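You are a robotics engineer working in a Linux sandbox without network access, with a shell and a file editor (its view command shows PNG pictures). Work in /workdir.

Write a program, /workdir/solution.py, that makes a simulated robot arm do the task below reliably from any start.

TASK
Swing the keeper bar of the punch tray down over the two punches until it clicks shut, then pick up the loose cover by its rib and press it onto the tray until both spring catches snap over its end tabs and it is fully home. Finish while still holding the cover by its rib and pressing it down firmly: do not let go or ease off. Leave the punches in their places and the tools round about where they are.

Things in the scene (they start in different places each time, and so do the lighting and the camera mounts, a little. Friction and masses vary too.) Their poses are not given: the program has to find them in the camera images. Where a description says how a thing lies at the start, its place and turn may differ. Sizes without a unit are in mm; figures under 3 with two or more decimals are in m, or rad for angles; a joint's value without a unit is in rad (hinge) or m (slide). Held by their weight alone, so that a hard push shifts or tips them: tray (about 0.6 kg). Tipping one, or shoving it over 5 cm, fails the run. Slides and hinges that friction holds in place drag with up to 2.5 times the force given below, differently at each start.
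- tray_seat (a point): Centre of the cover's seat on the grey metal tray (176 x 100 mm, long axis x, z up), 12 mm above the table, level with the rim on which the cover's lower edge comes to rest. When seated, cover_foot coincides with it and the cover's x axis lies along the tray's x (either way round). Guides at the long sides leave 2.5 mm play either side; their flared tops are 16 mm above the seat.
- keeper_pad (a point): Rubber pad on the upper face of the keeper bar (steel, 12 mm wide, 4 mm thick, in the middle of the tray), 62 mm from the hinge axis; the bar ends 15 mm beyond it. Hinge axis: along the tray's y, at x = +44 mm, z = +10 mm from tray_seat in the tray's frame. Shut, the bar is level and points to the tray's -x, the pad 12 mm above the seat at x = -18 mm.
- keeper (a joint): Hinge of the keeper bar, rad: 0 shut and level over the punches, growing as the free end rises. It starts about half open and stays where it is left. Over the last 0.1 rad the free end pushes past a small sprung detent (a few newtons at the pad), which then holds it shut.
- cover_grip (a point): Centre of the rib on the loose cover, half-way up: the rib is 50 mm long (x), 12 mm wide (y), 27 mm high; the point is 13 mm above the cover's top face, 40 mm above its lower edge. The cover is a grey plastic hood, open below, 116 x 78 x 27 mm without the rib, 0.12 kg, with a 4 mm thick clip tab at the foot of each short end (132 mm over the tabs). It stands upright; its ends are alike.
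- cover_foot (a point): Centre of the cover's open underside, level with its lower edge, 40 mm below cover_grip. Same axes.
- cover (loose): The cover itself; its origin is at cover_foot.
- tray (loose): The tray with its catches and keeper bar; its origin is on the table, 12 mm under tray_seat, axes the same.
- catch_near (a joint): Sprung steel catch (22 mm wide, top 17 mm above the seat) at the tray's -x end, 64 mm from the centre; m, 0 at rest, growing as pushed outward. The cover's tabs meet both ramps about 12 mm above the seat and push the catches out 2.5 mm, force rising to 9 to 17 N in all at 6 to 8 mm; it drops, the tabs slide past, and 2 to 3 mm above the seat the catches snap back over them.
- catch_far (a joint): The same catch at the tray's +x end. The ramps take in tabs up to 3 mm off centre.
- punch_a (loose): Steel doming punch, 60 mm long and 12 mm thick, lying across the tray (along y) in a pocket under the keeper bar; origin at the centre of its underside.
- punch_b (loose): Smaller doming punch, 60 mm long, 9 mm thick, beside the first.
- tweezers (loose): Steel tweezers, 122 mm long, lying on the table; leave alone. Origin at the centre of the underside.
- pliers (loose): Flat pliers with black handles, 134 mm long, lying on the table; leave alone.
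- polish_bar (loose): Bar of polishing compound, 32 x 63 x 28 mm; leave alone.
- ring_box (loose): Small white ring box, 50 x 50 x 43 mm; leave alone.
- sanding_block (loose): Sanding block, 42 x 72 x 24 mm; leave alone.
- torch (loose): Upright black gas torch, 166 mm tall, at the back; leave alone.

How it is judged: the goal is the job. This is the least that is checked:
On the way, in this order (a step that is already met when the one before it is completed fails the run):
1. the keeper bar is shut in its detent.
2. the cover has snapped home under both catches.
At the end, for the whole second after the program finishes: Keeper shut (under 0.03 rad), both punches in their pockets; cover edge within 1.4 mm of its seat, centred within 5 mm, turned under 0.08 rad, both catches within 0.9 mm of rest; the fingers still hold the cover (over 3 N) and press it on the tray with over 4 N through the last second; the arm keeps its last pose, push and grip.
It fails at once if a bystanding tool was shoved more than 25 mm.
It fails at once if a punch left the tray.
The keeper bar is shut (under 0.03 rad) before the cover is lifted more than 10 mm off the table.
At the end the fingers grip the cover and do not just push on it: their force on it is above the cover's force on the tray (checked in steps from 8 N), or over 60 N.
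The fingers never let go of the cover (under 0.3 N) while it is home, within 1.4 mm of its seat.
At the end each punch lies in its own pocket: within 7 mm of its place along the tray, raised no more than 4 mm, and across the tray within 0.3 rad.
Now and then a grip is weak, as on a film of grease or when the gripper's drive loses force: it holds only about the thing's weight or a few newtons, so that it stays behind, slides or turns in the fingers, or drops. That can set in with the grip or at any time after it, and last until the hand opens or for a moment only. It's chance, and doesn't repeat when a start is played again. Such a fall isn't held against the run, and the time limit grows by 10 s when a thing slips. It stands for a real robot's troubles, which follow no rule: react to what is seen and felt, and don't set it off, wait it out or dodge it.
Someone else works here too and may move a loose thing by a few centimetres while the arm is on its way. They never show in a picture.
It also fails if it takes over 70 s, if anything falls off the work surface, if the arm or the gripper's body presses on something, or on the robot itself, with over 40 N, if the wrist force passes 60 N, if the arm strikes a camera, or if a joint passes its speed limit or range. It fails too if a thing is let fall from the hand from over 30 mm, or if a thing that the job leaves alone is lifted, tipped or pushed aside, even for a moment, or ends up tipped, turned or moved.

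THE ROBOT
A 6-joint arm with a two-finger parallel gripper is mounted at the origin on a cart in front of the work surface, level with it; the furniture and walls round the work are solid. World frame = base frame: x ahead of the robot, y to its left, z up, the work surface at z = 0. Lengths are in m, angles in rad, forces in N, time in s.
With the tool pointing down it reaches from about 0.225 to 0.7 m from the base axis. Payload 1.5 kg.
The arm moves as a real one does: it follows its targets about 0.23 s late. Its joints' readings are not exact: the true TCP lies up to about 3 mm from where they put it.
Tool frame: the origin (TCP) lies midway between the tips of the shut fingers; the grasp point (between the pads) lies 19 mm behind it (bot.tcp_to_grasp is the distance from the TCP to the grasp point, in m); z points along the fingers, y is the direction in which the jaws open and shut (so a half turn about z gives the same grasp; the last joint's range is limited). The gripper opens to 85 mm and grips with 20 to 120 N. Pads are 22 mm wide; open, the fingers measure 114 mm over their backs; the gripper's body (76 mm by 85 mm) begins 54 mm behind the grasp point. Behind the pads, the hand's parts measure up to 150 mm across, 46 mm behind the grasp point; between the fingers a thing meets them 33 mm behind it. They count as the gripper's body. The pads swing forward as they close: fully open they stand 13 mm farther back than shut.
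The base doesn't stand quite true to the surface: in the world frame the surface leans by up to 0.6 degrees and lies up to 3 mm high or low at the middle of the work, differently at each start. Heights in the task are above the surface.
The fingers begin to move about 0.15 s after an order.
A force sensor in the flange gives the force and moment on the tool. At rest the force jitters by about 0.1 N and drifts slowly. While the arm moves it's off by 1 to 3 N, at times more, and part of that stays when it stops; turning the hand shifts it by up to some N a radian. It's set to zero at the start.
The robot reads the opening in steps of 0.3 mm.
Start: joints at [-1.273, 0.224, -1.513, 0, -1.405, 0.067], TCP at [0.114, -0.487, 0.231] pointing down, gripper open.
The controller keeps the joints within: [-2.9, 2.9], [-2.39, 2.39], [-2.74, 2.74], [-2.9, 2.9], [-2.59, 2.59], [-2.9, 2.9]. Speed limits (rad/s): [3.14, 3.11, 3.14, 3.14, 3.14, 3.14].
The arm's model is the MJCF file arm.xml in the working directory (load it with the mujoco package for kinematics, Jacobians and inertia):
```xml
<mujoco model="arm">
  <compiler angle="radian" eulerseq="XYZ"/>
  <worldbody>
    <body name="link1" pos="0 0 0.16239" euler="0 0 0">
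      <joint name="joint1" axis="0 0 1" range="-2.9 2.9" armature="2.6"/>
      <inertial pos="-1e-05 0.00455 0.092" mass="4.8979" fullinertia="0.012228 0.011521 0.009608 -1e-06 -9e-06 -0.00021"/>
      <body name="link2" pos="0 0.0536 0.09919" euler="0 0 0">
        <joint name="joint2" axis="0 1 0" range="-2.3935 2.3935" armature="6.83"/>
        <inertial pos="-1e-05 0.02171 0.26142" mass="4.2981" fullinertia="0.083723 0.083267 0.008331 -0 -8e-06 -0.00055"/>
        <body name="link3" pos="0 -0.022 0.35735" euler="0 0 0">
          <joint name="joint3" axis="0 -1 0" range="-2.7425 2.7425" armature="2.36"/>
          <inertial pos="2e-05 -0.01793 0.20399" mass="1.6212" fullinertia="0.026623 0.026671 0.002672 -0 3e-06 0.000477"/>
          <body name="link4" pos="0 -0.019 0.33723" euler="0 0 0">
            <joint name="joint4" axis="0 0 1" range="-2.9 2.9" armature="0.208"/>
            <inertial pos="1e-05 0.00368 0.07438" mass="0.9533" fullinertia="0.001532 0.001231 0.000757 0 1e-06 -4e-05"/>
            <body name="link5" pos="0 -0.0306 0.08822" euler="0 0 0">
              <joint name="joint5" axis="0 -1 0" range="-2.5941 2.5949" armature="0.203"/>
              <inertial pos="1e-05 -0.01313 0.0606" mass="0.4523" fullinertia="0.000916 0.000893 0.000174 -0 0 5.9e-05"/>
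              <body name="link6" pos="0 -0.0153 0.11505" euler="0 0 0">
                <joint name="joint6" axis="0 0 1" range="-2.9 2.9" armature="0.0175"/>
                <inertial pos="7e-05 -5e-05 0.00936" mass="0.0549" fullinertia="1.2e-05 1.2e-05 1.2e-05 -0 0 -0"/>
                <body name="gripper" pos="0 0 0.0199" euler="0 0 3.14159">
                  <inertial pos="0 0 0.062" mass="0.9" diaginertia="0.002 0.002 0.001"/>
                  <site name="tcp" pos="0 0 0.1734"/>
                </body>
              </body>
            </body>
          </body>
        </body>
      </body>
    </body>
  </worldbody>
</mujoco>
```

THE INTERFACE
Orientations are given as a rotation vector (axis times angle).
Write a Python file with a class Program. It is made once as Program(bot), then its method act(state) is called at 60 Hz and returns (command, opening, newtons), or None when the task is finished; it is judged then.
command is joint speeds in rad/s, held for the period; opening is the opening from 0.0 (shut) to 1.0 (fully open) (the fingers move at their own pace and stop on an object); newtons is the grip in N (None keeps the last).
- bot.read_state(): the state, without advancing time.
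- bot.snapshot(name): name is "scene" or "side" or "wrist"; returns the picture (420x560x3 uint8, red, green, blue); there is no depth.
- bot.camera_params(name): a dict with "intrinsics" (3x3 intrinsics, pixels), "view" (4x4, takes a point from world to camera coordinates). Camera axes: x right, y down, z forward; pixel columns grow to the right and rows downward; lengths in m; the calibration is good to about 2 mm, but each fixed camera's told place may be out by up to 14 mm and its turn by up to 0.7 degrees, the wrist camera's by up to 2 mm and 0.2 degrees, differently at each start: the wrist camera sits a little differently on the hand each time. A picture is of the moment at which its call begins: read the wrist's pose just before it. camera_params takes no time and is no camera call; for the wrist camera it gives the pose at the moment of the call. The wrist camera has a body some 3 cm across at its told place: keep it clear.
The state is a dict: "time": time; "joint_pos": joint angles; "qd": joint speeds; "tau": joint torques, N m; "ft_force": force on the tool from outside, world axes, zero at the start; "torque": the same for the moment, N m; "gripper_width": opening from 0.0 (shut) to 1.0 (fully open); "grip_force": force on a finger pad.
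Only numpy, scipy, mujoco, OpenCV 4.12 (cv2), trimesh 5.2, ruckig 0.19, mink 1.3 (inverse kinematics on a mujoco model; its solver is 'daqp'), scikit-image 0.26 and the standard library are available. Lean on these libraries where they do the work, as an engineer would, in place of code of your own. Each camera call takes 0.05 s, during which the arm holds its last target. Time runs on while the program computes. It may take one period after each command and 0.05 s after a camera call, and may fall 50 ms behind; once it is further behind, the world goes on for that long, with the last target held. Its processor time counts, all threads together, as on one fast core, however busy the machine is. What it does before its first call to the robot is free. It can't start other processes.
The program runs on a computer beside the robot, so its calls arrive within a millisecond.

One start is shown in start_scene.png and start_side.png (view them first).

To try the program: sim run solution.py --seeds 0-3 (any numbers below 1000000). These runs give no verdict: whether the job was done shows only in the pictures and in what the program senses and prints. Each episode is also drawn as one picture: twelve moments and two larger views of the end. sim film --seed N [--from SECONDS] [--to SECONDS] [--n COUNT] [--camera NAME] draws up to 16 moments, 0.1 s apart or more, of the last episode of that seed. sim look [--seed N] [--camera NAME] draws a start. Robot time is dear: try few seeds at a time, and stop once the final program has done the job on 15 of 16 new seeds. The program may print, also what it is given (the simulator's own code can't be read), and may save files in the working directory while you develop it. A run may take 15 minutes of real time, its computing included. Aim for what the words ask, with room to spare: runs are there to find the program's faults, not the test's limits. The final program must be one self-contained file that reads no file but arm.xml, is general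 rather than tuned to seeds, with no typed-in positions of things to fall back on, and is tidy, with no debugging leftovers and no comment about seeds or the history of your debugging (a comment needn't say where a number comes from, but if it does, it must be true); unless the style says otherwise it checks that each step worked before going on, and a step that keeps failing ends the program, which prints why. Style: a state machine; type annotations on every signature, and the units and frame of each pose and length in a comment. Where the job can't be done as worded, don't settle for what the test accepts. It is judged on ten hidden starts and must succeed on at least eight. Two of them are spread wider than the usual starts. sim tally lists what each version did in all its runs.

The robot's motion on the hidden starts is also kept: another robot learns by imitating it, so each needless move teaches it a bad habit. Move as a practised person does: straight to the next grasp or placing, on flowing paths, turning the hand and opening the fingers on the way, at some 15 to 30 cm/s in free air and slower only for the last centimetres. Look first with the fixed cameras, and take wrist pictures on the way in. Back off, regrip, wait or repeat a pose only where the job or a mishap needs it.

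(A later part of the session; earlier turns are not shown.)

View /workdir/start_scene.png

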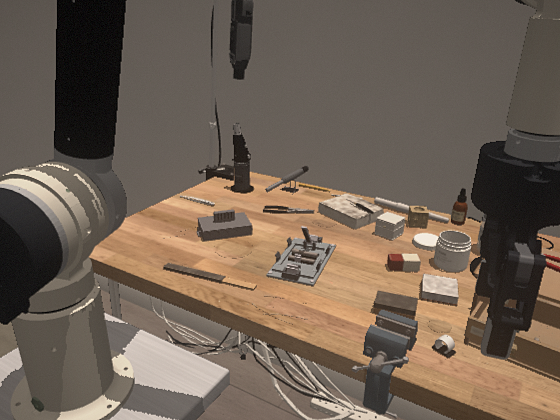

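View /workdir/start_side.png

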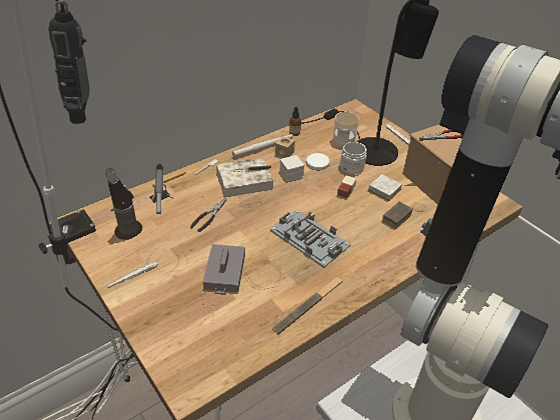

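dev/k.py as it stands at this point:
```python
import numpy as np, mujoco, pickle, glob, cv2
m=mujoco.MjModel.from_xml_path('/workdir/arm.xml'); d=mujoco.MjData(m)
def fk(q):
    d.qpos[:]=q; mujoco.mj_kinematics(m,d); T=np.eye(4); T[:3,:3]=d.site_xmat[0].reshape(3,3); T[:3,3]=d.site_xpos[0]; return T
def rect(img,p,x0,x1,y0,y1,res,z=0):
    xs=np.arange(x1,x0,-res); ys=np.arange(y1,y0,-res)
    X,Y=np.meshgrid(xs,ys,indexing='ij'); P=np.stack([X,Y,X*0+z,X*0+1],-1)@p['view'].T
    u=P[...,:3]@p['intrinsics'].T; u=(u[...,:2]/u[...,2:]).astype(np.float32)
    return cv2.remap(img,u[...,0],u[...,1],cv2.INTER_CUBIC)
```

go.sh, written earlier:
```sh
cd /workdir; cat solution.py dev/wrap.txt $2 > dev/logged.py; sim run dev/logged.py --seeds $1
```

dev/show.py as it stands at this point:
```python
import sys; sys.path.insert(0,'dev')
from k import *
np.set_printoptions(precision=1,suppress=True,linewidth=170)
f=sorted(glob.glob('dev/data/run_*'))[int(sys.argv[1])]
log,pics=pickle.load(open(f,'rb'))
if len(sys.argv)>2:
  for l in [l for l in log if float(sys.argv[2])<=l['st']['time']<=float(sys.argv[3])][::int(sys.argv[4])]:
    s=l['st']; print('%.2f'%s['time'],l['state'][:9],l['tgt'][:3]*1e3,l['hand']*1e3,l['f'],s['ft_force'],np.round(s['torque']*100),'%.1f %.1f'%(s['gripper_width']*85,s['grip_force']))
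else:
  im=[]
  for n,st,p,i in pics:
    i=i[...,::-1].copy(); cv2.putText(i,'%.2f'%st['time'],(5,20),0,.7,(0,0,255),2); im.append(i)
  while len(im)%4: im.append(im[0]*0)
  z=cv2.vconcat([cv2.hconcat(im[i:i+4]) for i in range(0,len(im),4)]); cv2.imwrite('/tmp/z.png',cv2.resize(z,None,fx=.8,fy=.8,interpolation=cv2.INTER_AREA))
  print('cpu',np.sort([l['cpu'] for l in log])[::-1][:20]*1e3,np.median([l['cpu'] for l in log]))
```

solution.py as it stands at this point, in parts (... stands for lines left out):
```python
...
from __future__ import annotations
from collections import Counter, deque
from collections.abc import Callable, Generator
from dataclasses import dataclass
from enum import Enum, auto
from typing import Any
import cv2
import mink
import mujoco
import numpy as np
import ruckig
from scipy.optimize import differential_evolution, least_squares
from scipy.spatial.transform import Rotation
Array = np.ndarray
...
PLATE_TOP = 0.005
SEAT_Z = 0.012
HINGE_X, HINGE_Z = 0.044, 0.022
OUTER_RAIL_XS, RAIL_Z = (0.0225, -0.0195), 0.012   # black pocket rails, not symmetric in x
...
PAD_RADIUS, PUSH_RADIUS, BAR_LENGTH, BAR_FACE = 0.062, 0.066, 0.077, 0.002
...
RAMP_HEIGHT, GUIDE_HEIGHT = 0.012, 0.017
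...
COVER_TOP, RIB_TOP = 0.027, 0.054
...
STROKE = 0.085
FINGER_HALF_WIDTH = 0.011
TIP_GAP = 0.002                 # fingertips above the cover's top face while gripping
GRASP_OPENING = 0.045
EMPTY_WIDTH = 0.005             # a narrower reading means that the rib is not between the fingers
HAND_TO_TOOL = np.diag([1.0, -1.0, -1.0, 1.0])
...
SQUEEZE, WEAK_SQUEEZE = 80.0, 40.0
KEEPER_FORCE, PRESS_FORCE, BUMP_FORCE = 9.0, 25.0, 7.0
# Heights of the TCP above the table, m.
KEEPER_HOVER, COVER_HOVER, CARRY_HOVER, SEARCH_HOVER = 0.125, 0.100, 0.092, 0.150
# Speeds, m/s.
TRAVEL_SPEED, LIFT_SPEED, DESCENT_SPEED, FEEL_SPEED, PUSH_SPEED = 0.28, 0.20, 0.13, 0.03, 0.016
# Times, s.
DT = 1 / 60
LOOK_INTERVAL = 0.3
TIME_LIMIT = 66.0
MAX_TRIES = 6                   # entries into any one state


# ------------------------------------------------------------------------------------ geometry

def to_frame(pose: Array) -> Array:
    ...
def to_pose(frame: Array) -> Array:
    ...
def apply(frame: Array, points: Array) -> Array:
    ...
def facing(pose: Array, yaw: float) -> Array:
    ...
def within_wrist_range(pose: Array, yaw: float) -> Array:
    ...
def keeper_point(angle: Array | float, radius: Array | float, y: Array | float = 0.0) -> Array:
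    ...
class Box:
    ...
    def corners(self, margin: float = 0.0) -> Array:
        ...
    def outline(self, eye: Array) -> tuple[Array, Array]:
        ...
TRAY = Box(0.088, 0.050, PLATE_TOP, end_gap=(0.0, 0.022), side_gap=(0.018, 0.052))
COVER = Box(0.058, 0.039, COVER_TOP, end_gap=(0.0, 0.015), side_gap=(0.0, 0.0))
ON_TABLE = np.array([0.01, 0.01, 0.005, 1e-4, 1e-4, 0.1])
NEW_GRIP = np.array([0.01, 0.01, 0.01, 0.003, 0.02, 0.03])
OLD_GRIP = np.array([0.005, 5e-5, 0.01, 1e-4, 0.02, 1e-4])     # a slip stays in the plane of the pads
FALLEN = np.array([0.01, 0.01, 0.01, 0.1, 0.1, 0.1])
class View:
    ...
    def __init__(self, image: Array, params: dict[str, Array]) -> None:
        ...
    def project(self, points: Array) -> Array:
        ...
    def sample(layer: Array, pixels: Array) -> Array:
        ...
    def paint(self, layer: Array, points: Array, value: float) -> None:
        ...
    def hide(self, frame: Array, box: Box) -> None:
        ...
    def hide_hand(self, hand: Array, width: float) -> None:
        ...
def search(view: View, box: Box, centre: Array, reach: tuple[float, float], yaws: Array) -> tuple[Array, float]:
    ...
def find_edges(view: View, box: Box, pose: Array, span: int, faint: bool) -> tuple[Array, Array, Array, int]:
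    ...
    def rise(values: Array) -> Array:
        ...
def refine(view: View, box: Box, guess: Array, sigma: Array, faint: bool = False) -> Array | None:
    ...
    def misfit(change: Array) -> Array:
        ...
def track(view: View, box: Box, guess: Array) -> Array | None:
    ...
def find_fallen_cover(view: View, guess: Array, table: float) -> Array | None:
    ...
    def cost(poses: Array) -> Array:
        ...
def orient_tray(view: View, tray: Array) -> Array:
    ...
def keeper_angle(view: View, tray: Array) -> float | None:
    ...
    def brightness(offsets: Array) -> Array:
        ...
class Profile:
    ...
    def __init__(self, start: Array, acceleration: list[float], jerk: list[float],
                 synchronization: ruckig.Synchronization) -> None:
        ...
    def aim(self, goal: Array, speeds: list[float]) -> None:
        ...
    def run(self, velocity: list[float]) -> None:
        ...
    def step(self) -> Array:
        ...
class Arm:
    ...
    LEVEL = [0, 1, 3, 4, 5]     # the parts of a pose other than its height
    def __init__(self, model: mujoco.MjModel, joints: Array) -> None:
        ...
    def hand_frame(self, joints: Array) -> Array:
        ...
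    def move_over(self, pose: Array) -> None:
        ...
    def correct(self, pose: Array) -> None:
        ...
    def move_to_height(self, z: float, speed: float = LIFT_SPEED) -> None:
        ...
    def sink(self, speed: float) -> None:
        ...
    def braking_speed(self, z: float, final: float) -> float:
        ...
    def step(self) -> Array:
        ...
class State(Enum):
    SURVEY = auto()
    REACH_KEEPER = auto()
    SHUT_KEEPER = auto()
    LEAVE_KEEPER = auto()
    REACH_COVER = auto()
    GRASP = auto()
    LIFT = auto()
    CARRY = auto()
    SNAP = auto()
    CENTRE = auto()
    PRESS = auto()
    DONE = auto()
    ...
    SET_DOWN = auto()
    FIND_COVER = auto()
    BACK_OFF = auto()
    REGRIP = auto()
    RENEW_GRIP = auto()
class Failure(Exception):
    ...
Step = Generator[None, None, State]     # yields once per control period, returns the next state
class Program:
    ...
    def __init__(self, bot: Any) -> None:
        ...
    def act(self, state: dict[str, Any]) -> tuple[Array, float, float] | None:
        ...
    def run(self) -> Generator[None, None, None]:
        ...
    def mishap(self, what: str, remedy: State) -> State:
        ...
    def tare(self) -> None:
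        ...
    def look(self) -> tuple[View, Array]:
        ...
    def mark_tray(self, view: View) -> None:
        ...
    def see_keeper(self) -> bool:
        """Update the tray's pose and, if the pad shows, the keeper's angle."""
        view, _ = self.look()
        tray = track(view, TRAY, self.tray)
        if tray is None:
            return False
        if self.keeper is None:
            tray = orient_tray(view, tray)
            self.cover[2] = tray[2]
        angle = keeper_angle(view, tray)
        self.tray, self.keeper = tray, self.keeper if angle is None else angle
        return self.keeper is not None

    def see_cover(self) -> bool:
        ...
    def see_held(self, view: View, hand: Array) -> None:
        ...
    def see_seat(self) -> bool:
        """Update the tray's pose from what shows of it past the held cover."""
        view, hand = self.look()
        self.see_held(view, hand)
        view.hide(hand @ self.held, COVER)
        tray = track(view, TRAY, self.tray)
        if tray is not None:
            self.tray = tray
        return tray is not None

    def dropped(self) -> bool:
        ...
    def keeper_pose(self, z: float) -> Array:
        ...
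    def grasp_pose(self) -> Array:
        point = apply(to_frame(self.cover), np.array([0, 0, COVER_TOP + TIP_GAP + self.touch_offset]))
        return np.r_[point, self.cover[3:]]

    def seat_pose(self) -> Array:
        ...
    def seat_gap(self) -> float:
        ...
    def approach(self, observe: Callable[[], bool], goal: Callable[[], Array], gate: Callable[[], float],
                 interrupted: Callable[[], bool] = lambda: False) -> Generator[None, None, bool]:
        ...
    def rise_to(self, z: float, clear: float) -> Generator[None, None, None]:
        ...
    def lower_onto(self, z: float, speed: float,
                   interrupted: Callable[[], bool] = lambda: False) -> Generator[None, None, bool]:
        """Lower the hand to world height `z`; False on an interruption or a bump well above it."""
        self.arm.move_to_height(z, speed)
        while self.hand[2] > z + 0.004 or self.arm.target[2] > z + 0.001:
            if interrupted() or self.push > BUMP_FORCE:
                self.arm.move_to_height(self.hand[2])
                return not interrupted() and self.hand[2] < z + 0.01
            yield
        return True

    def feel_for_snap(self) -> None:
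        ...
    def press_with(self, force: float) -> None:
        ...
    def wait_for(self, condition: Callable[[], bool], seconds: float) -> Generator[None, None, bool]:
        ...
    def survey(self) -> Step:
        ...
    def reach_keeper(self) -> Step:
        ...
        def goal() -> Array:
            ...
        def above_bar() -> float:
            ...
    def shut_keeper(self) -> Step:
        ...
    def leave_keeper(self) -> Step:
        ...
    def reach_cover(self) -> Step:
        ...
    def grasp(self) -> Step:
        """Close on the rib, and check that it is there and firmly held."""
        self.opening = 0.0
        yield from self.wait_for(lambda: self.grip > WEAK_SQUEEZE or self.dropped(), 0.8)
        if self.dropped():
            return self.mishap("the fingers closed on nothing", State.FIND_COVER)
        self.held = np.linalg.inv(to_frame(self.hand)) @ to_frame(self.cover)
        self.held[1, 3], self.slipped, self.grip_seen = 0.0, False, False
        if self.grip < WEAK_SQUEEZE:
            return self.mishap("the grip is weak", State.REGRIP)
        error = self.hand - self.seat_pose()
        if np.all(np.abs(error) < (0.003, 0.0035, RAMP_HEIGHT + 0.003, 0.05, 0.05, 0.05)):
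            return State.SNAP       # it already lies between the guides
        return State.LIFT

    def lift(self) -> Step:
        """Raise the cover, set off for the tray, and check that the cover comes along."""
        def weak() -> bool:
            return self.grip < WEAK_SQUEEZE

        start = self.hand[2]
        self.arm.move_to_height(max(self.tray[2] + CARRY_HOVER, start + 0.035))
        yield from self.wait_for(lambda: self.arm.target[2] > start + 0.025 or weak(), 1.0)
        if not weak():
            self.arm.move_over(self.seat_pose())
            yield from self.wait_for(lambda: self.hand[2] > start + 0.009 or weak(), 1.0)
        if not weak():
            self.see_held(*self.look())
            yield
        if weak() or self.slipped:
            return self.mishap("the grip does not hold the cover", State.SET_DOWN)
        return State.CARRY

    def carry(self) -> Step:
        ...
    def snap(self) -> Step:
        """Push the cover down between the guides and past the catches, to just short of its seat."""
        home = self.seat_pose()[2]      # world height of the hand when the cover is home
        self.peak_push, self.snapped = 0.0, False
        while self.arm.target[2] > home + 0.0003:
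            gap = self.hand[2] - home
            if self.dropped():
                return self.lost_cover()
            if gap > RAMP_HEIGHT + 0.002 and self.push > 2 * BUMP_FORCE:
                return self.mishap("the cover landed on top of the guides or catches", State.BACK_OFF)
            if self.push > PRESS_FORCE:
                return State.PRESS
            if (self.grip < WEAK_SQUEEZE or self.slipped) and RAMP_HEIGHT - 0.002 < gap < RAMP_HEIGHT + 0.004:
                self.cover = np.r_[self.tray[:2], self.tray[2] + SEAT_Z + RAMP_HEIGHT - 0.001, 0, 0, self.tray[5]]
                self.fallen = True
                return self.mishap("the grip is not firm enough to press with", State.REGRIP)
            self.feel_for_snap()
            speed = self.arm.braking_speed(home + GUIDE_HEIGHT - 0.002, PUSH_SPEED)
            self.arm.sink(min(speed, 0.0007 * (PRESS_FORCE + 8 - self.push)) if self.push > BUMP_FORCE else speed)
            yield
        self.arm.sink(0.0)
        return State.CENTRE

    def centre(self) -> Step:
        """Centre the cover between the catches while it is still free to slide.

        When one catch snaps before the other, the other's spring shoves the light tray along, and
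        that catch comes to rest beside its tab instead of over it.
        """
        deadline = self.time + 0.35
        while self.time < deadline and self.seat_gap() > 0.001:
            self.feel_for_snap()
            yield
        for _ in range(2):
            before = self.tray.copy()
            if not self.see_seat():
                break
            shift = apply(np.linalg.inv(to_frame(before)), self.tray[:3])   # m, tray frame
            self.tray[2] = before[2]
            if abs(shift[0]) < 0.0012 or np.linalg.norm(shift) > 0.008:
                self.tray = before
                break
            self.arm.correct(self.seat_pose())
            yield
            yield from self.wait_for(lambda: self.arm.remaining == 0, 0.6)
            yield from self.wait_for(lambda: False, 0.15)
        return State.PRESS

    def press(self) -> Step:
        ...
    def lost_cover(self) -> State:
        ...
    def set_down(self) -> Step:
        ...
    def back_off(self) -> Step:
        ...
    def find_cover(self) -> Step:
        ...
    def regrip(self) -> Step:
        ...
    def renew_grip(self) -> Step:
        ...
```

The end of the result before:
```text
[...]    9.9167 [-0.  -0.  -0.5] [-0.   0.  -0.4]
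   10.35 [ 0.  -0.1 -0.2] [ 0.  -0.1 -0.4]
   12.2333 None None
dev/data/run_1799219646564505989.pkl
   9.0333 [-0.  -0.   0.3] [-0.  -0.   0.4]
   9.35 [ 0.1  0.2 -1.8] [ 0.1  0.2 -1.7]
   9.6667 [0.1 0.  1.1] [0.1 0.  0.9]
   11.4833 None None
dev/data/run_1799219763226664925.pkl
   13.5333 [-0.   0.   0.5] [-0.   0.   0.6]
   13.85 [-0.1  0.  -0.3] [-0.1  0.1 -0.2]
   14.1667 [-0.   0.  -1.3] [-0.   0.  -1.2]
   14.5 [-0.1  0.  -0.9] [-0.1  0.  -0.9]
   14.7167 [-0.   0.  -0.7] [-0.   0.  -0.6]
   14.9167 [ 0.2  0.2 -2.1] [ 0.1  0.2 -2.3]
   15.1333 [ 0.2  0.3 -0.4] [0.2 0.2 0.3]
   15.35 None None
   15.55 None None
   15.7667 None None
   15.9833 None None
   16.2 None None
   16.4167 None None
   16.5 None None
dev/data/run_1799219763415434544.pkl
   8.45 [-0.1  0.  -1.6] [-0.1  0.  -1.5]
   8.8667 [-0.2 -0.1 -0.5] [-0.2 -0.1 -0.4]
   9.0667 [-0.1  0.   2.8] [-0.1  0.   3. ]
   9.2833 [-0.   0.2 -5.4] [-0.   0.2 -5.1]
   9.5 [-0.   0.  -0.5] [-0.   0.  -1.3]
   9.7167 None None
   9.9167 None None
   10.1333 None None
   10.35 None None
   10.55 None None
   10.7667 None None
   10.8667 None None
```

```bash
cd /workdir; cat > dev/ed.py <<'E'
s=open('/workdir/solution.py').read()
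def rep(a,b):
    global s
    assert s.count(a)==1,a
    s=s.replace(a,b)
def block(a,b,new):
    global s
    i=s.index(a); j=s.index(b,i) if b else len(s); s=s[:i]+new+s[j:]
def save(): open('/workdir/solution.py','w').write(s)
E
python - <<'E'
exec(open('dev/ed.py').read())
block("            before = self.tray.copy()\n","        return State.PRESS\n\n    def press(",'''            if not self.see_seat():
                break
            along = to_frame(self.tray)[:3, 0]
            offset = along @ (self.seat_pose() - self.hand)[:3]     # m, along the tray
            if not 0.0015 < abs(offset) < 0.008:
                break
            self.arm.correct(self.arm.target + np.r_[offset * along, 0, 0, 0])
            yield
            yield from self.wait_for(lambda: False, self.arm.remaining + ARM_LAG)
''')
rep("DT = 1 / 60\n","DT = 1 / 60\nARM_LAG = 0.23\n")
rep('''        point = apply(to_frame(self.cover), np.array([0, 0, COVER_TOP + TIP_GAP + self.touch_offset]))
''','''        """Where the open fingers straddle the rib. An earlier grip shows where the camera sees their middle."""
        point = apply(to_frame(self.cover), np.array([0, -self.held[1, 3], COVER_TOP + TIP_GAP + self.touch_offset]))
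''')
rep("self.held[1, 3], self.slipped, self.grip_seen = 0.0, False, False","self.slipped, self.grip_seen = False, False")
save()
E
python - <<'E'
s=open('/workdir/dev/wrap.txt').read()
s=s.replace("s.look(); s._save();","v,H=s.look(); s._save(); v.hide(H@s.held,COVER); T=refine(v,TRAY,s.tray,ON_TABLE); print('  FINAL cover in tray',None if T is None else _f(to_pose(np.linalg.inv(to_frame(T))@H@s.held)),'snapped',s.snapped,'peak %.1f'%s.peak_push, s._name[-12:]);")
open('/workdir/dev/wrap.txt','w').write(s)
E
sh dev/go.sh 5-8
```

```text
seed 5: ran (13.15 s)
  peaks (forces smoothed over 0.04 s; joint_speed as a share of its limit): {'wrist_N': 24.67, 'joint_speed': 0.25}
  printed:
      survey 471.0 114.0 0.0 | 495.0 -129.0 -916.3
      2.67 keeper True 470.8 113.3 0.6 -29.9 0.86
      3.23 keeper True 471.6 112.8 0.7 -29.9 0.86
      4.98 keeper True 471.2 113.0 0.8 -30.3 -0.02
      5.53 cover True 498.1 -139.1 -2.4 0.0 -0.0 -862.6
      6.08 cover True 497.2 -139.0 -1.3 0.0 0.0 -863.9
      7.52 held None -0.8 -1.6 -30.6 -1.5 5.4 -1.7
      8.43 held None -0.8 -1.6 -30.6 -1.5 5.4 -1.7
           seat True 470.0 112.9 0.9 -28.2
      8.85 held None -0.8 -1.6 -30.6 -1.5 5.4 -1.7
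           seat True 471.2 112.7 1.0 -29.4
      10.03 held None -0.8 -1.6 -30.6 -1.5 5.4 -1.7
           seat True 469.4 113.1 0.6 -30.8
      10.58 held None -0.8 -1.6 -30.6 -1.5 5.4 -1.7
           seat True 469.2 113.2 0.6 -32.2
    Done after 11.8 s: the cover is home, pressed with 25 N.
      FINAL cover in tray 1.0 -0.1 12.1 -1.8 -0.6 6.3 snapped True peak 24.7 70404394.pkl
    SURVEY 0.0, REACH_KEEPER 0.1, SHUT_KEEPER 3.2, LEAVE_KEEPER 4.3, REACH_COVER 5.0, GRASP 6.7, LIFT 7.1, CARRY 7.6, SNAP 8.8, CENTRE 9.8, PRESS 11.1, DONE 11.8
      touch 0.3 gap 0.0 grip 82 xyerr 0.8 -0.1
seed 6: ran (13.08 s)
  peaks (forces smoothed over 0.04 s; joint_speed as a share of its limit): {'wrist_N': 27.79, 'joint_speed': 0.27}
  printed:
      survey 537.0 225.0 -130.9 | 576.0 -45.0 -1439.9
      3.12 keeper True 522.3 222.8 6.1 -67.1 0.88
      3.67 keeper True 523.3 221.9 5.9 -65.9 0.88
      5.63 keeper True 523.3 222.2 5.8 -66.1 -0.0
      6.32 cover True 564.6 -44.6 4.8 -0.0 0.0 -1463.0
      6.83 cover True 563.6 -44.0 5.2 -0.0 0.0 -1464.3
      8.28 held None -0.1 -2.0 -28.3 -2.2 2.6 1.5
      9.27 held None -0.1 -2.0 -28.3 -2.2 2.6 1.5
           seat True 521.6 223.6 5.1 -66.2
      9.70 held None -0.1 -2.0 -28.3 -2.2 2.6 1.5
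           seat True 523.1 222.1 5.8 -66.7
      10.90 held None -0.1 -2.0 -28.3 -2.2 2.6 1.5
           seat True 524.1 221.8 5.5 -65.9
    Done after 11.7 s: the cover is home, pressed with 28 N.
      FINAL cover in tray -0.0 0.8 12.4 -1.1 -0.1 0.0 snapped True peak 27.6 56567851.pkl
    SURVEY 0.0, REACH_KEEPER 0.1, SHUT_KEEPER 3.7, LEAVE_KEEPER 4.9, REACH_COVER 5.7, GRASP 7.5, LIFT 7.8, CARRY 8.3, SNAP 9.7, CENTRE 10.7, PRESS 10.9, DONE 11.7
      touch -2.0 gap 0.4 grip 83 xyerr -0.1 0.8
seed 7: ran (13.35 s)
  peaks (forces smoothed over 0.04 s; joint_speed as a share of its limit): {'wrist_N': 24.28, 'joint_speed': 0.28}
  printed:
      survey 576.0 132.0 -130.9 | 510.0 -18.0 -1047.2
      2.92 keeper True 571.0 124.2 4.6 -172.0 0.78
      3.47 keeper True 571.7 123.3 4.7 -173.1 0.78
      5.33 keeper True 571.8 123.7 4.7 -173.5 -0.0
      5.65 cover True 510.5 -29.1 1.9 0.0 0.0 -1119.8
      6.18 cover True 510.1 -28.0 2.8 0.0 0.0 -1120.8
      7.62 held None -0.2 -0.6 -28.8 -2.1 7.7 1.7
      8.18 held None -0.2 -0.6 -28.8 -2.1 7.7 1.7
           seat True 570.5 124.7 5.7 -174.5
      8.67 held None -0.2 -0.6 -28.8 -2.1 7.7 1.7
           seat True 571.5 123.5 5.1 -173.0
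      10.10 held None -0.2 -0.6 -28.8 -2.1 7.7 1.7
           seat True 571.2 123.5 4.7 -172.5
      10.63 held None -0.2 -0.6 -28.8 -2.1 7.7 1.7
           seat True 570.1 123.6 4.7 -172.5
    Done after 12.0 s: the cover is home, pressed with 24 N.
      FINAL cover in tray 0.3 0.2 11.9 -2.3 3.7 4.2 snapped True peak 24.2 31337319.pkl
    SURVEY 0.0, REACH_KEEPER 0.1, SHUT_KEEPER 3.5, LEAVE_KEEPER 4.7, REACH_COVER 5.4, GRASP 6.8, LIFT 7.2, CARRY 7.7, SNAP 8.7, CENTRE 9.8, PRESS 11.2, DONE 12.0
      touch -1.2 gap -0.2 grip 82 xyerr 0.3 0.3
seed 8: ran (13.4 s)
  peaks (forces smoothed over 0.04 s; joint_speed as a share of its limit): {'wrist_N': 23.11, 'joint_speed': 0.34}; upsets: ['cover was moved 16 mm at 2.7 s']
  printed:
      survey 597.0 165.0 130.9 | 567.0 -54.0 -1309.0
      3.07 keeper True 599.3 189.1 0.2 181.5 0.73
      3.77 keeper True 599.8 187.1 0.7 180.8 0.73
      5.60 keeper True 599.8 187.0 1.6 178.1 -0.01
      6.25 cover True 578.4 -21.1 1.1 -0.0 -0.0 -1346.4
      6.93 cover True 579.0 -19.5 1.4 -0.0 0.0 -1342.4
      8.38 held None -0.1 -0.7 -29.7 -2.1 3.2 -1.0
      9.23 held None -0.1 -0.7 -29.7 -2.1 3.2 -1.0
           seat True 598.1 191.0 -0.7 186.5
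      9.85 held None -0.1 -0.7 -29.7 -2.1 3.2 -1.0
           seat True 599.6 187.9 -0.0 183.3
      11.22 held None -0.1 -0.7 -29.7 -2.1 3.2 -1.0
           seat True 602.3 187.6 1.1 181.7
      11.75 held None -0.1 -0.7 -29.7 -2.1 3.2 -1.0
           seat True 602.3 187.7 1.1 181.2
    Done after 12.1 s: the cover is home, pressed with 22 N.
      FINAL cover in tray -0.7 1.8 12.3 -2.6 -0.1 4.5 snapped True peak 22.0 38883612.pkl
    SURVEY 0.0, REACH_KEEPER 0.1, SHUT_KEEPER 3.8, LEAVE_KEEPER 4.9, REACH_COVER 5.7, GRASP 7.5, LIFT 8.0, CARRY 8.4, SNAP 9.8, CENTRE 10.9, PRESS 11.8, DONE 12.1
      touch -0.3 gap 0.3 grip 83 xyerr -1.1 1.6
seed 5 drawn, picture: /workdir/pics/film_13_5.png
seed 6 drawn, picture: /workdir/pics/film_13_6.png
seed 7 drawn, picture: /workdir/pics/film_13_7.png
seed 8 drawn, picture: /workdir/pics/film_13_8.png
4 run
```

```bash
cd /workdir; cat > dev/plot.py <<'E'
import sys; sys.path.insert(0,'dev')
from k import *
o=[]
for key in sys.argv[1:]:
    log,pics=pickle.load(open(glob.glob('dev/data/run_*%s*'%key)[0],'rb'))
    t=np.array([l['st']['time'] for l in log]); h=np.array([l['hand'] for l in log]); F=np.array([l['f'][0] for l in log])
    v=np.linalg.norm(np.gradient(h[:,:3],t,axis=0),axis=1)
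    im=np.full((400,1900,3),255,np.uint8); sx=1400/t[-1]
    def pl(x,y,c): cv2.polylines(im,[np.c_[x,y].astype(np.int32)],False,c,1,cv2.LINE_AA)
    for y in (0,.1,.2,.3): pl([0,1400],[380-y*1000]*2,(220,220,220))
    pl(t*sx,380-v*1000,(255,0,0)); pl(t*sx,380-h[:,2]*1000,(0,150,0)); pl(t*sx,380-F*5,(0,0,255)); pl(t*sx,200-np.unwrap(h[:,5])*100,(200,0,200)); pl(t*sx,380-np.array([l['st']['gripper_width'] for l in log])*85,(0,0,0))
    for p in pics: pl([p[1]['time']*sx]*2,[385,400],(0,0,0))
    for i in range(1,len(log)):
        if log[i]['state']!=log[i-1]['state']: cv2.putText(im,log[i]['state'],(int(t[i]*sx),15+i%3*14),0,.4,(0,0,0))
    pl(1600-h[:,1]*550,400-h[:,0]*550,(255,0,0)); pl(1600-h[:,1]*550,390-h[:,2]*1100,(0,150,0))
    o.append(im)
cv2.imwrite('/tmp/z.png',cv2.vconcat(o))
E
python dev/plot.py 70404394 56567851 31337319 38883612; sed -i "s|^f=sorted.*|f=glob.glob('dev/data/run_*%s*'%sys.argv[1])[0]|" dev/show.py; python dev/show.py 38883612 9.7 12.2 4
```

View /tmp/z.png

```text
9.70 CARRY [595.7 183.7  86.6] [ 594.6  146.4   98.9    3.7   -8.3 -113.6] [-1.2] [ 7.6 -0.6 -1.2] [  1.   1. -10.] 10.3 79.4
9.77 CARRY [596.6 188.8  78.5] [595.4 158.1  98.4   3.4  -9.  -35.2] [-0.2] [10.5  1.3  0.3] [  4.   1. -10.] 10.3 79.4
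9.83 CARRY [597.5 191.1  69.8] [596.4 168.6  96.4   3.1  -9.8  32.1] [-1.3] [11.3  1.3 -0.9] [  5.  -2. -10.] 10.3 79.4
9.95 SNAP [598.3 191.5  61.6] [595.5 181.3  87.9   0.7  -2.3 116. ] [0.5] [10.8  2.   0.1] [  4.   3. -11.] 10.3 79.4
10.02 SNAP [599.1 190.4  56.3] [595.9 185.6  82.    0.4  -1.1 144.2] [-0.4] [10.2  1.8 -0.6] [  3.   3. -11.] 10.3 79.4
10.08 SNAP [599.6 189.1  54.2] [597.  188.4  75.8   0.6  -2.3 161.9] [0.3] [10.1  2.2 -0.5] [  4.   0. -10.] 10.3 79.4
10.15 SNAP [599.6 188.6  53.2] [598.  189.4  69.2   0.5  -2.1 171.8] [-0.6] [10.7  2.1 -1.3] [  3.  -0. -11.] 10.3 79.4
10.22 SNAP [599.6 188.6  52.1] [598.7 189.7  63.6   0.4  -1.5 177.6] [-0.9] [10.6  2.  -1.6] [  2.  -0. -11.] 10.3 79.4
10.28 SNAP [599.6 188.6  51. ] [599.4 189.9  59.9   0.4  -1.6 181.2] [0.1] [11.   2.5 -0. ] [  1.   0. -10.] 10.3 79.4
10.35 SNAP [599.6 188.6  50. ] [600.  190.2  57.5   0.6  -2.6 183.4] [-0.8] [11.1  2.  -1.3] [  0.  -0. -11.] 10.3 79.4
10.42 SNAP [599.6 188.6  48.9] [600.5 190.4  56.    0.7  -3.4 184.7] [1.] [8.  2.1 1.1] [ -8.  41. -11.] 10.3 79.6
10.48 SNAP [599.6 188.6  47.8] [600.7 190.4  54.9   0.7  -3.5 185.4] [1.1] [8.3 1.4 0.3] [ -6.  32. -12.] 10.3 79.6
10.55 SNAP [599.6 188.6  46.8] [601.4 190.7  53.9   1.   -5.3 185.8] [3.8] [8.4 1.7 3.4] [-10.  30. -13.] 10.3 79.9
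10.62 SNAP [599.6 188.6  45.7] [601.7 190.8  53.1   1.2  -6.3 186.1] [6.5] [9.  1.5 6.4] [ -6.  29. -11.] 10.3 80.2
10.68 SNAP [599.6 188.6  44.6] [601.9 190.9  52.    1.3  -6.9 186.2] [8.9] [8.6 2.1 8.6] [ -5.  30. -13.] 10.3 80.5
10.75 SNAP [599.6 188.6  43.6] [602.  190.7  51.1   0.7  -7.1 186.6] [10.4] [8.7 1.4 9. ] [-10.  28. -13.] 10.3 80.9
10.82 SNAP [599.6 188.6  42.5] [602.1 190.6  50.2   0.2  -7.5 186.7] [9.4] [7.7 0.6 8.7] [-22.  11. -16.] 10.3 80.8
10.88 CENTRE [599.6 188.6  41.5] [601.8 190.5  48.8   0.1  -6.6 186.7] [4.5] [8.4 1.3 3.1] [-14.  32. -13.] 10.3 80.3
10.95 CENTRE [599.6 188.6  41.3] [601.4 190.3  46.9  -0.1  -5.5 186.8] [2.9] [9.4 1.8 2.2] [ -5.  17. -14.] 10.3 80.0
11.02 CENTRE [599.6 188.6  41.3] [600.6 190.1  44.4  -0.3  -3.5 186.7] [-4.9] [ 9.9  2.8 -5.4] [ -3.  37. -12.] 10.3 78.8
11.08 CENTRE [599.6 188.6  41.3] [600.1 189.9  43.1  -0.7  -2.  187. ] [7.1] [9.9 0.7 5.9] [ -1.  25. -10.] 10.3 80.3
11.15 CENTRE [599.6 188.6  41.3] [600.1 189.9  43.1  -0.7  -2.  187. ] [8.] [9.7 1.5 7.3] [ -1.  31. -10.] 10.3 80.7
11.22 CENTRE [599.6 188.6  41.3] [600.1 189.8  43.1  -0.7  -2.  187. ] [7.7] [9.7 1.4 7. ] [ -2.  32. -11.] 10.3 80.7
11.33 CENTRE [599.9 188.8  41.3] [600.2 189.9  43.1  -0.6  -2.4 187. ] [8.4] [8.8 1.2 7.8] [ -5.  49. -11.] 10.3 80.7
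11.40 CENTRE [600.9 188.9  41.3] [600.2 189.9  43.1  -0.6  -2.4 187. ] [8.5] [8.8 1.5 7.6] [ -5.  50. -10.] 10.3 80.7
11.47 CENTRE [601.4 188.9  41.3] [600.2 189.9  43.1  -0.6  -2.4 187. ] [8.3] [8.5 1.4 7.9] [ -4.  51. -11.] 10.3 80.7
11.53 CENTRE [601.4 188.9  41.3] [600.2 189.9  43.1  -0.7  -2.3 187. ] [17.7] [ 6.1  0.9 18.3] [ -7.  98. -11.] 10.3 82.0
11.60 CENTRE [601.4 188.9  41.3] [600.2 189.9  43.1  -0.7  -2.2 187. ] [22.3] [ 5.2  0.9 21.9] [ -9. 113. -12.] 10.3 82.5
11.67 CENTRE [601.4 188.9  41.3] [600.4 189.9  43.1  -0.6  -2.5 186.9] [20.5] [ 6.1  2.1 19.8] [  6. 107. -11.] 10.3 82.5
11.73 CENTRE [601.4 188.9  41.3] [600.8 189.9  43.1  -0.6  -2.8 187.1] [21.3] [ 5.7  2.  20.7] [  5. 112. -11.] 10.3 82.6
11.85 PRESS [601.4 188.9  41.2] [601.1 189.9  43.1  -0.5  -3.1 187.1] [21.4] [ 5.3  1.9 20.7] [  3. 116. -11.] 10.3 82.6
11.92 PRESS [601.4 188.9  41.1] [601.1 189.9  43.1  -0.5  -3.2 187. ] [21.3] [ 5.2  1.7 20.4] [  4. 115. -11.] 10.3 82.6
11.98 PRESS [601.4 188.9  41. ] [601.2 189.9  43.1  -0.5  -3.2 187. ] [21.6] [ 5.2  1.7 21.2] [  2. 118. -11.] 10.3 82.7
12.05 DONE [601.4 188.9  41. ] [601.2 189.9  43.1  -0.5  -3.3 187. ] [21.9] [ 5.1  1.4 21.1] [  1. 120. -10.] 10.3 82.7
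```

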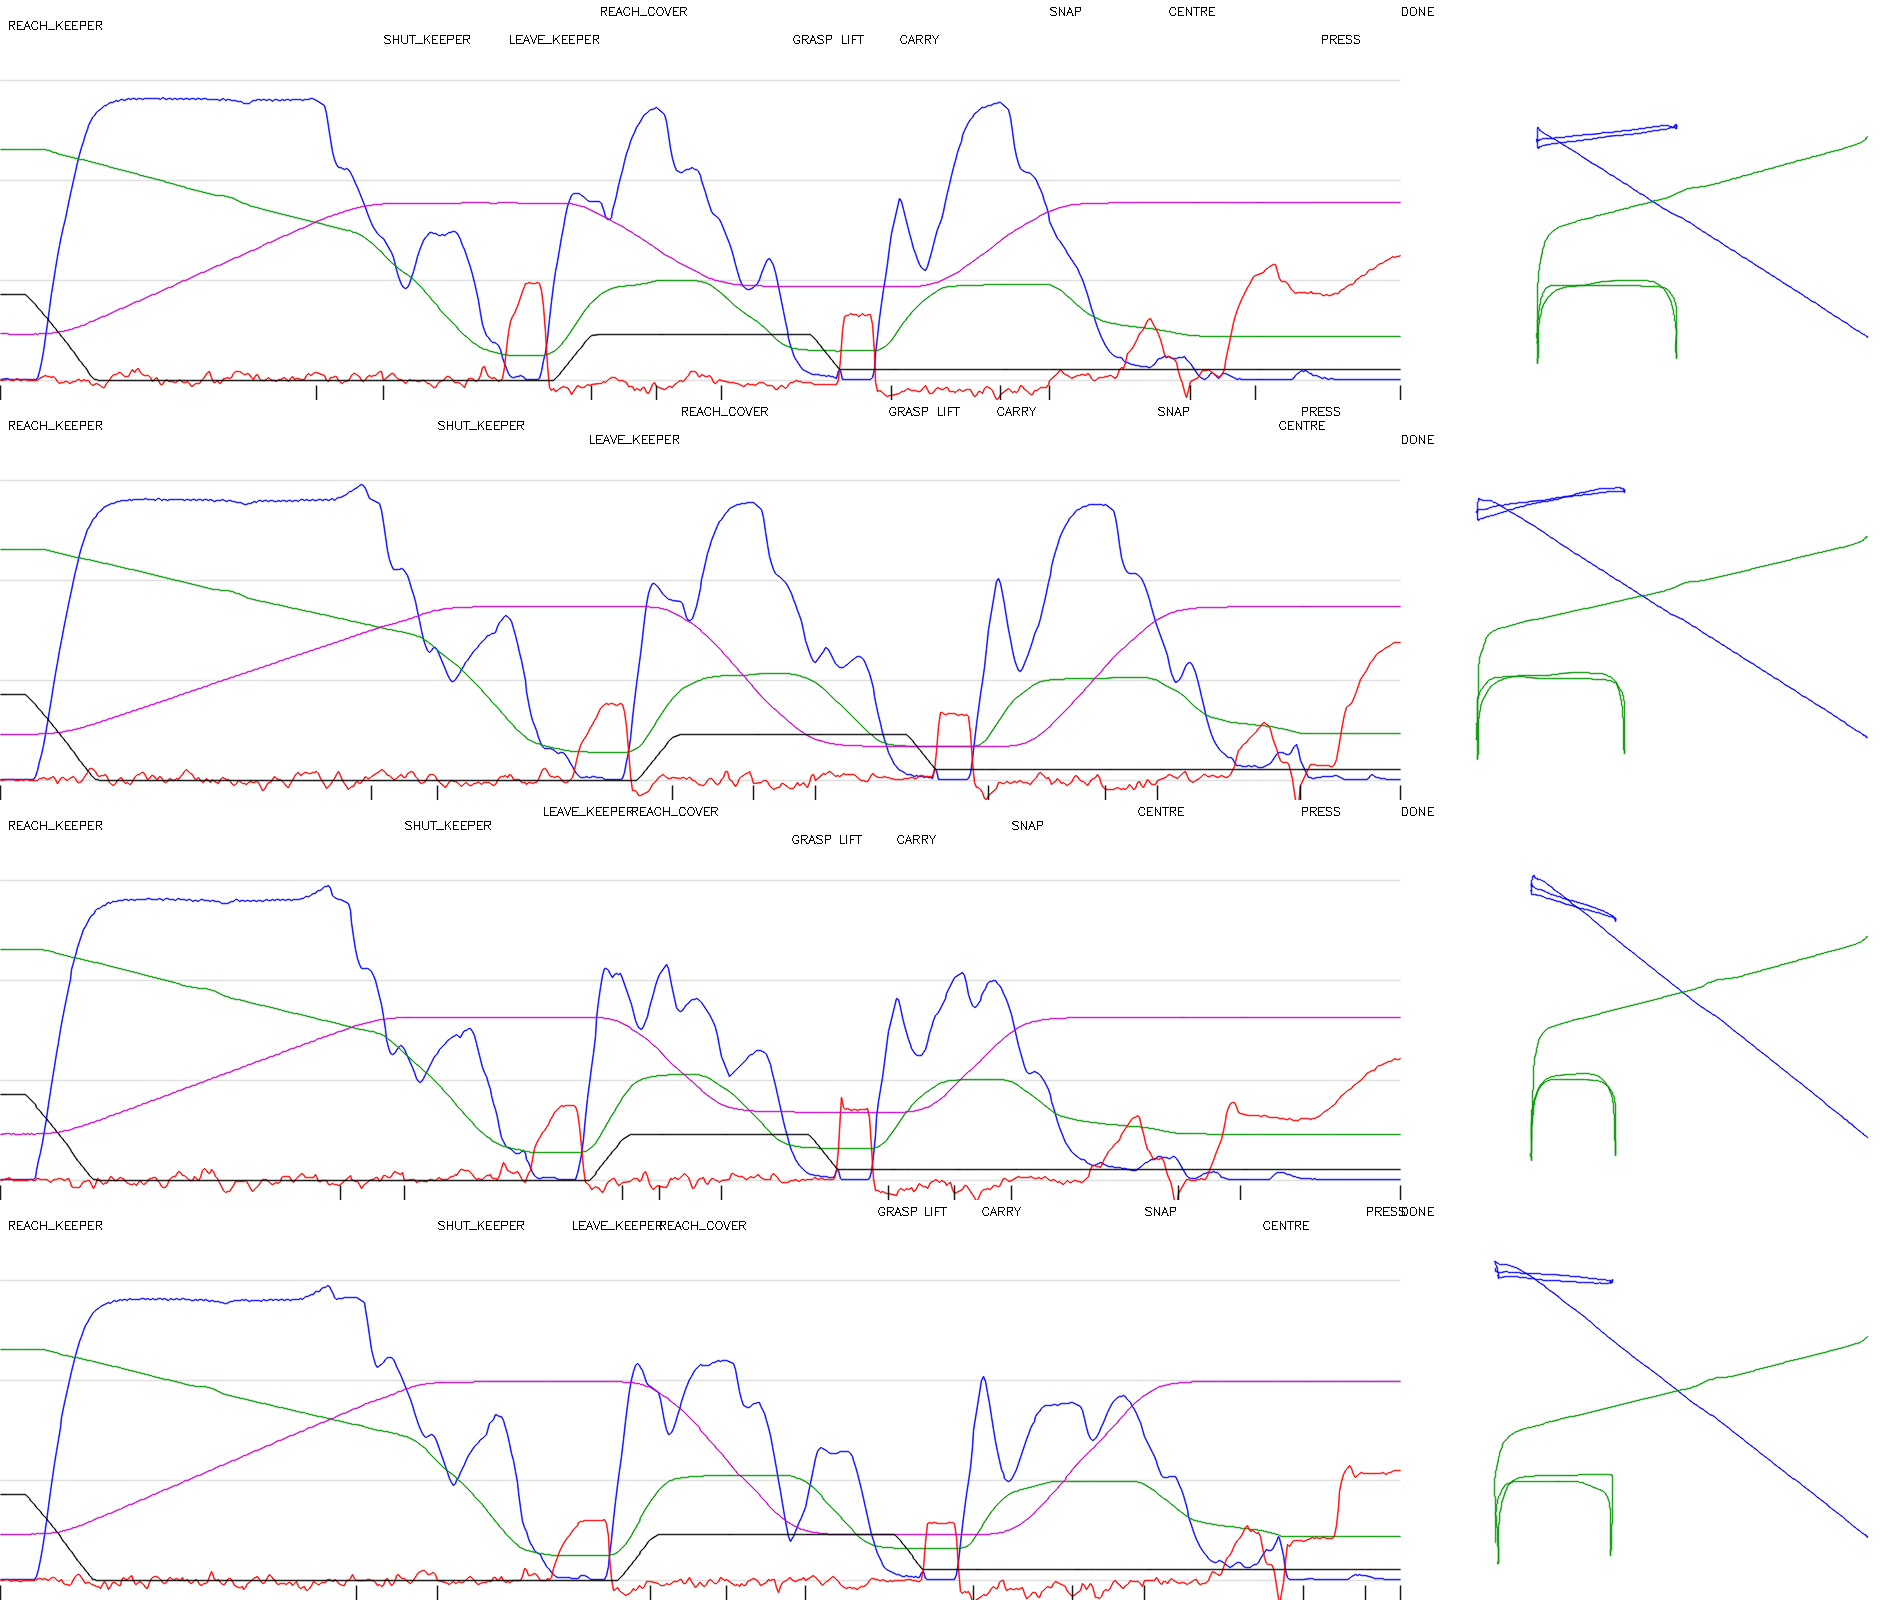

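```bash
cd /workdir; python - <<'E'
exec(open('dev/ed.py').read())
rep('''        if tray is not None:
            self.tray = tray
        return tray is not None
''','''        if tray is None:
            return False
        # From afar the tray is seen less well than it is already known, unless it has been moved.
        if np.linalg.norm(hand[:2, 3] - tray[:2]) < 0.04 or np.linalg.norm(tray[:2] - self.tray[:2]) > 0.006:
            self.tray = tray
        return True
''')
rep("self.arm.target[2] > start + 0.025 or weak()","self.arm.target[2] > start + 0.016 or weak()")
rep("while self.hand[2] > z + 0.004 or","while self.hand[2] > z + 0.010 or")
save()
E
cat > dev/x_drop.tpl <<'E'
_Q=Program
class Program(_Q):
    _t0=None
    def _pre(s,st):
        if s._t0 is not None and s._t0+.3<st['time'] and not getattr(s,'_over',0):
            if s.state.name in('CARRY','SNAP'): st=dict(st,gripper_width=0.)
            else: s._over=1
        return st
    def _post(s,c):
        if s._t0 is None and s.state.name in('CARRY','SNAP') and COND: s._t0=s.time; print('  INJECT',s.time)
        if s._t0 is not None and s.time<s._t0+.35: c=(c[0],.22,c[2])
        return c
E
sed 's/COND/np.linalg.norm(s.hand[:2]-s.tray[:2])<0.135/' dev/x_drop.tpl > dev/x_drop.txt; sh dev/go.sh 9,11 dev/x_drop.txt
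```

```text
seed 9: ran (23.03 s)
  peaks (forces smoothed over 0.04 s; joint_speed as a share of its limit): {'wrist_N': 23.54, 'joint_speed': 0.36}; upsets: ['cover was moved 22 mm at 3.3 s']
  printed:
      survey 540.0 -39.0 130.9 | 492.0 120.0 -1570.8
      2.38 keeper True 552.4 -69.0 1.2 178.0 0.88
      3.05 keeper True 552.8 -70.9 0.7 176.2 0.88
      4.83 keeper True 552.2 -70.0 1.9 177.6 -0.0
      5.32 cover True 489.9 81.7 -0.1 -0.0 0.0 1642.2
      5.63 cover True 491.6 82.1 0.7 0.0 0.0 1643.4
      6.15 cover True 492.6 82.7 1.1 0.0 -0.0 1638.7
      7.48 held None -0.3 -1.9 -29.9 2.0 -2.7 0.3
      INJECT 7.9833
      8.08 held None -0.3 -1.9 -29.9 2.0 -2.7 0.3
           seat False 552.2 -70.0 1.9 177.6
    8.3 s: the cover is no longer in the fingers; going to FIND_COVER.
      9.95 cover True 521.5 14.5 9.7 -123.8 63.5 956.4
      10.88 cover True 520.4 14.8 7.3 -90.9 62.8 954.4
    12.8 s: the grip does not hold the cover; going to SET_DOWN.
      13.25 held None -1.0 -1.9 -28.9 0.7 4.9 -2.1
      16.27 held None -1.6 -1.7 -30.3 1.9 10.8 0.2
      16.58 held None -1.6 -1.7 -30.3 1.9 10.8 0.2
           seat True 552.2 -70.0 1.9 177.6
      17.13 held None -1.6 -1.7 -30.3 1.9 10.8 0.2
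           seat True 552.6 -70.8 1.0 170.9
    17.8 s: the cover landed on top of the guides or catches; going to BACK_OFF.
      18.43 held None -1.6 -1.7 -30.3 1.9 10.8 0.2
           seat True 552.1 -70.6 1.6 174.3
      18.78 held None -1.6 -1.7 -30.3 1.9 10.8 0.2
           seat True 552.1 -70.6 1.2 174.6
      19.98 held None -1.6 -1.7 -30.3 1.9 10.8 0.2
           seat True 549.6 -71.1 1.2 175.5
      20.55 held None -1.6 -1.7 -30.3 1.9 10.8 0.2
           seat True 549.6 -71.1 1.2 175.2
    Done after 21.7 s: the cover is home, pressed with 24 N.
      FINAL cover in tray 1.2 0.0 11.9 0.1 4.0 1.3 snapped True peak 23.9 36352137.pkl
    SURVEY 0.0, REACH_KEEPER 0.1, SHUT_KEEPER 3.0, LEAVE_KEEPER 4.2, REACH_COVER 4.9, GRASP 6.7, LIFT 7.0, CARRY 7.5, FIND_COVER 8.3, REACH_COVER 9.7, GRASP 12.0, LIFT 12.4, SET_DOWN 12.8, REGRIP 15.0, GRASP 15.5, LIFT 15.8, CARRY 16.3, SNAP 17.1, BACK_OFF 17.8, CARRY 18.4, SNAP 18.8, CENTRE 19.8, PRESS 21.1, DONE 21.7
      touch -0.4 gap -0.1 grip 82 xyerr 0.9 0.2
seed 11: ran (16.02 s)
  peaks (forces smoothed over 0.04 s; joint_speed as a share of its limit): {'wrist_N': 0.79, 'joint_speed': 0.28}
  printed:
      survey 438.0 219.0 -261.8 | 585.0 -27.0 1047.2
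      2.93 keeper False 438.0 219.0 0.0 -261.8 None
      3.25 keeper False 416.4 217.6 -1.0 -267.0 None
      3.57 keeper False 415.8 216.7 -3.4 -272.4 None
      3.88 keeper False 415.3 216.4 -3.4 -273.5 None
      4.20 keeper False 415.9 216.4 -3.3 -273.5 None
      4.52 keeper False 416.0 216.5 -3.1 -273.7 None
      4.83 keeper False 416.0 216.5 -3.2 -273.7 None
    4.8 s: the wrist camera does not find the keeper; going to SURVEY.
      survey 438.0 219.0 -261.8 | 585.0 -27.0 1047.2
      5.15 keeper False 416.0 216.5 -3.1 -273.7 None
      5.47 keeper False 416.3 216.3 -3.2 -273.7 None
      5.78 keeper False 415.4 216.2 -3.2 -273.8 None
      6.08 keeper False 415.9 216.6 -3.1 -273.8 None
      6.40 keeper False 415.9 216.5 -3.2 -273.7 None
      6.72 keeper False 416.0 216.5 -3.2 -273.8 None
    6.7 s: the wrist camera does not find the keeper; going to SURVEY.
      survey 438.0 219.0 -261.8 | 585.0 -27.0 1047.2
      7.03 keeper False 416.0 216.5 -3.1 -273.8 None
      7.33 keeper False 416.5 216.4 -3.2 -273.5 None
      7.65 keeper False 415.5 216.2 -3.2 -273.9 None
      7.97 keeper False 415.9 216.5 -3.1 -274.2 None
      8.28 keeper False 416.0 216.5 -3.1 -273.8 None
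      8.60 keeper False 416.0 216.5 -3.2 -273.9 None
      8.92 keeper False 416.0 216.5 -3.2 -273.7 None
    8.9 s: the wrist camera does not find the keeper; going to SURVEY.
      survey 438.0 219.0 -261.8 | 585.0 -27.0 1047.2
      9.23 keeper False 416.0 216.5 -3.2 -273.8 None
      9.55 keeper False 416.5 216.4 -3.2 -273.6 None
      9.87 keeper False 415.4 216.2 -3.2 -273.8 None
      10.18 keeper False 415.9 216.5 -3.2 -274.0 None
      10.50 keeper False 416.0 216.5 -3.2 -273.7 None
      10.82 keeper False 416.0 216.5 -3.2 -273.6 None
    10.8 s: the wrist camera does not find the keeper; going to SURVEY.
      survey 438.0 219.0 -261.8 | 585.0 -27.0 1047.2
      11.13 keeper False 416.0 216.5 -3.2 -274.5 None
      11.45 keeper False 416.5 216.4 -3.1 -273.3 None
      11.77 keeper False 415.4 216.2 -3.2 -273.8 None
      12.08 keeper False 415.8 216.5 -3.1 -274.0 None
      12.40 keeper False 415.9 216.5 -3.2 -273.9 None
      12.72 keeper False 416.0 216.5 -3.2 -273.8 None
    12.7 s: the wrist camera does not find the keeper; going to SURVEY.
      survey 438.0 219.0 -261.8 | 585.0 -27.0 1047.2
      13.03 keeper False 416.0 216.5 -3.1 -273.7 None
      13.35 keeper False 416.5 216.4 -3.2 -273.8 None
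      13.67 keeper False 415.4 216.2 -3.2 -273.9 None
      13.98 keeper False 415.8 216.5 -3.2 -273.9 None
      14.30 keeper False 415.9 216.5 -3.2 -274.0 None
      14.62 keeper False 416.0 216.5 -3.2 -273.9 None
    14.6 s: the wrist camera does not find the keeper; going to SURVEY.
    Gave up in SURVEY: this step has been tried 6 times.
      FINAL cover in tray 23.8 0.1 128.5 0.9 -0.6 0.3 snapped False peak 0.0 35127527.pkl
    SURVEY 0.0, REACH_KEEPER 0.1, SURVEY 4.8, REACH_KEEPER 5.0, SURVEY 6.7, REACH_KEEPER 6.8, SURVEY 8.9, REACH_KEEPER 9.0, SURVEY 10.8, REACH_KEEPER 10.9, SURVEY 12.7, REACH_KEEPER 12.8, SURVEY 14.6
      touch 0.0 gap 116.8 grip 0 xyerr 23.0 -6.3
seed 9 drawn, picture: /workdir/pics/film_15_9.png
seed 11 drawn, picture: /workdir/pics/film_15_11.png
2 run
```

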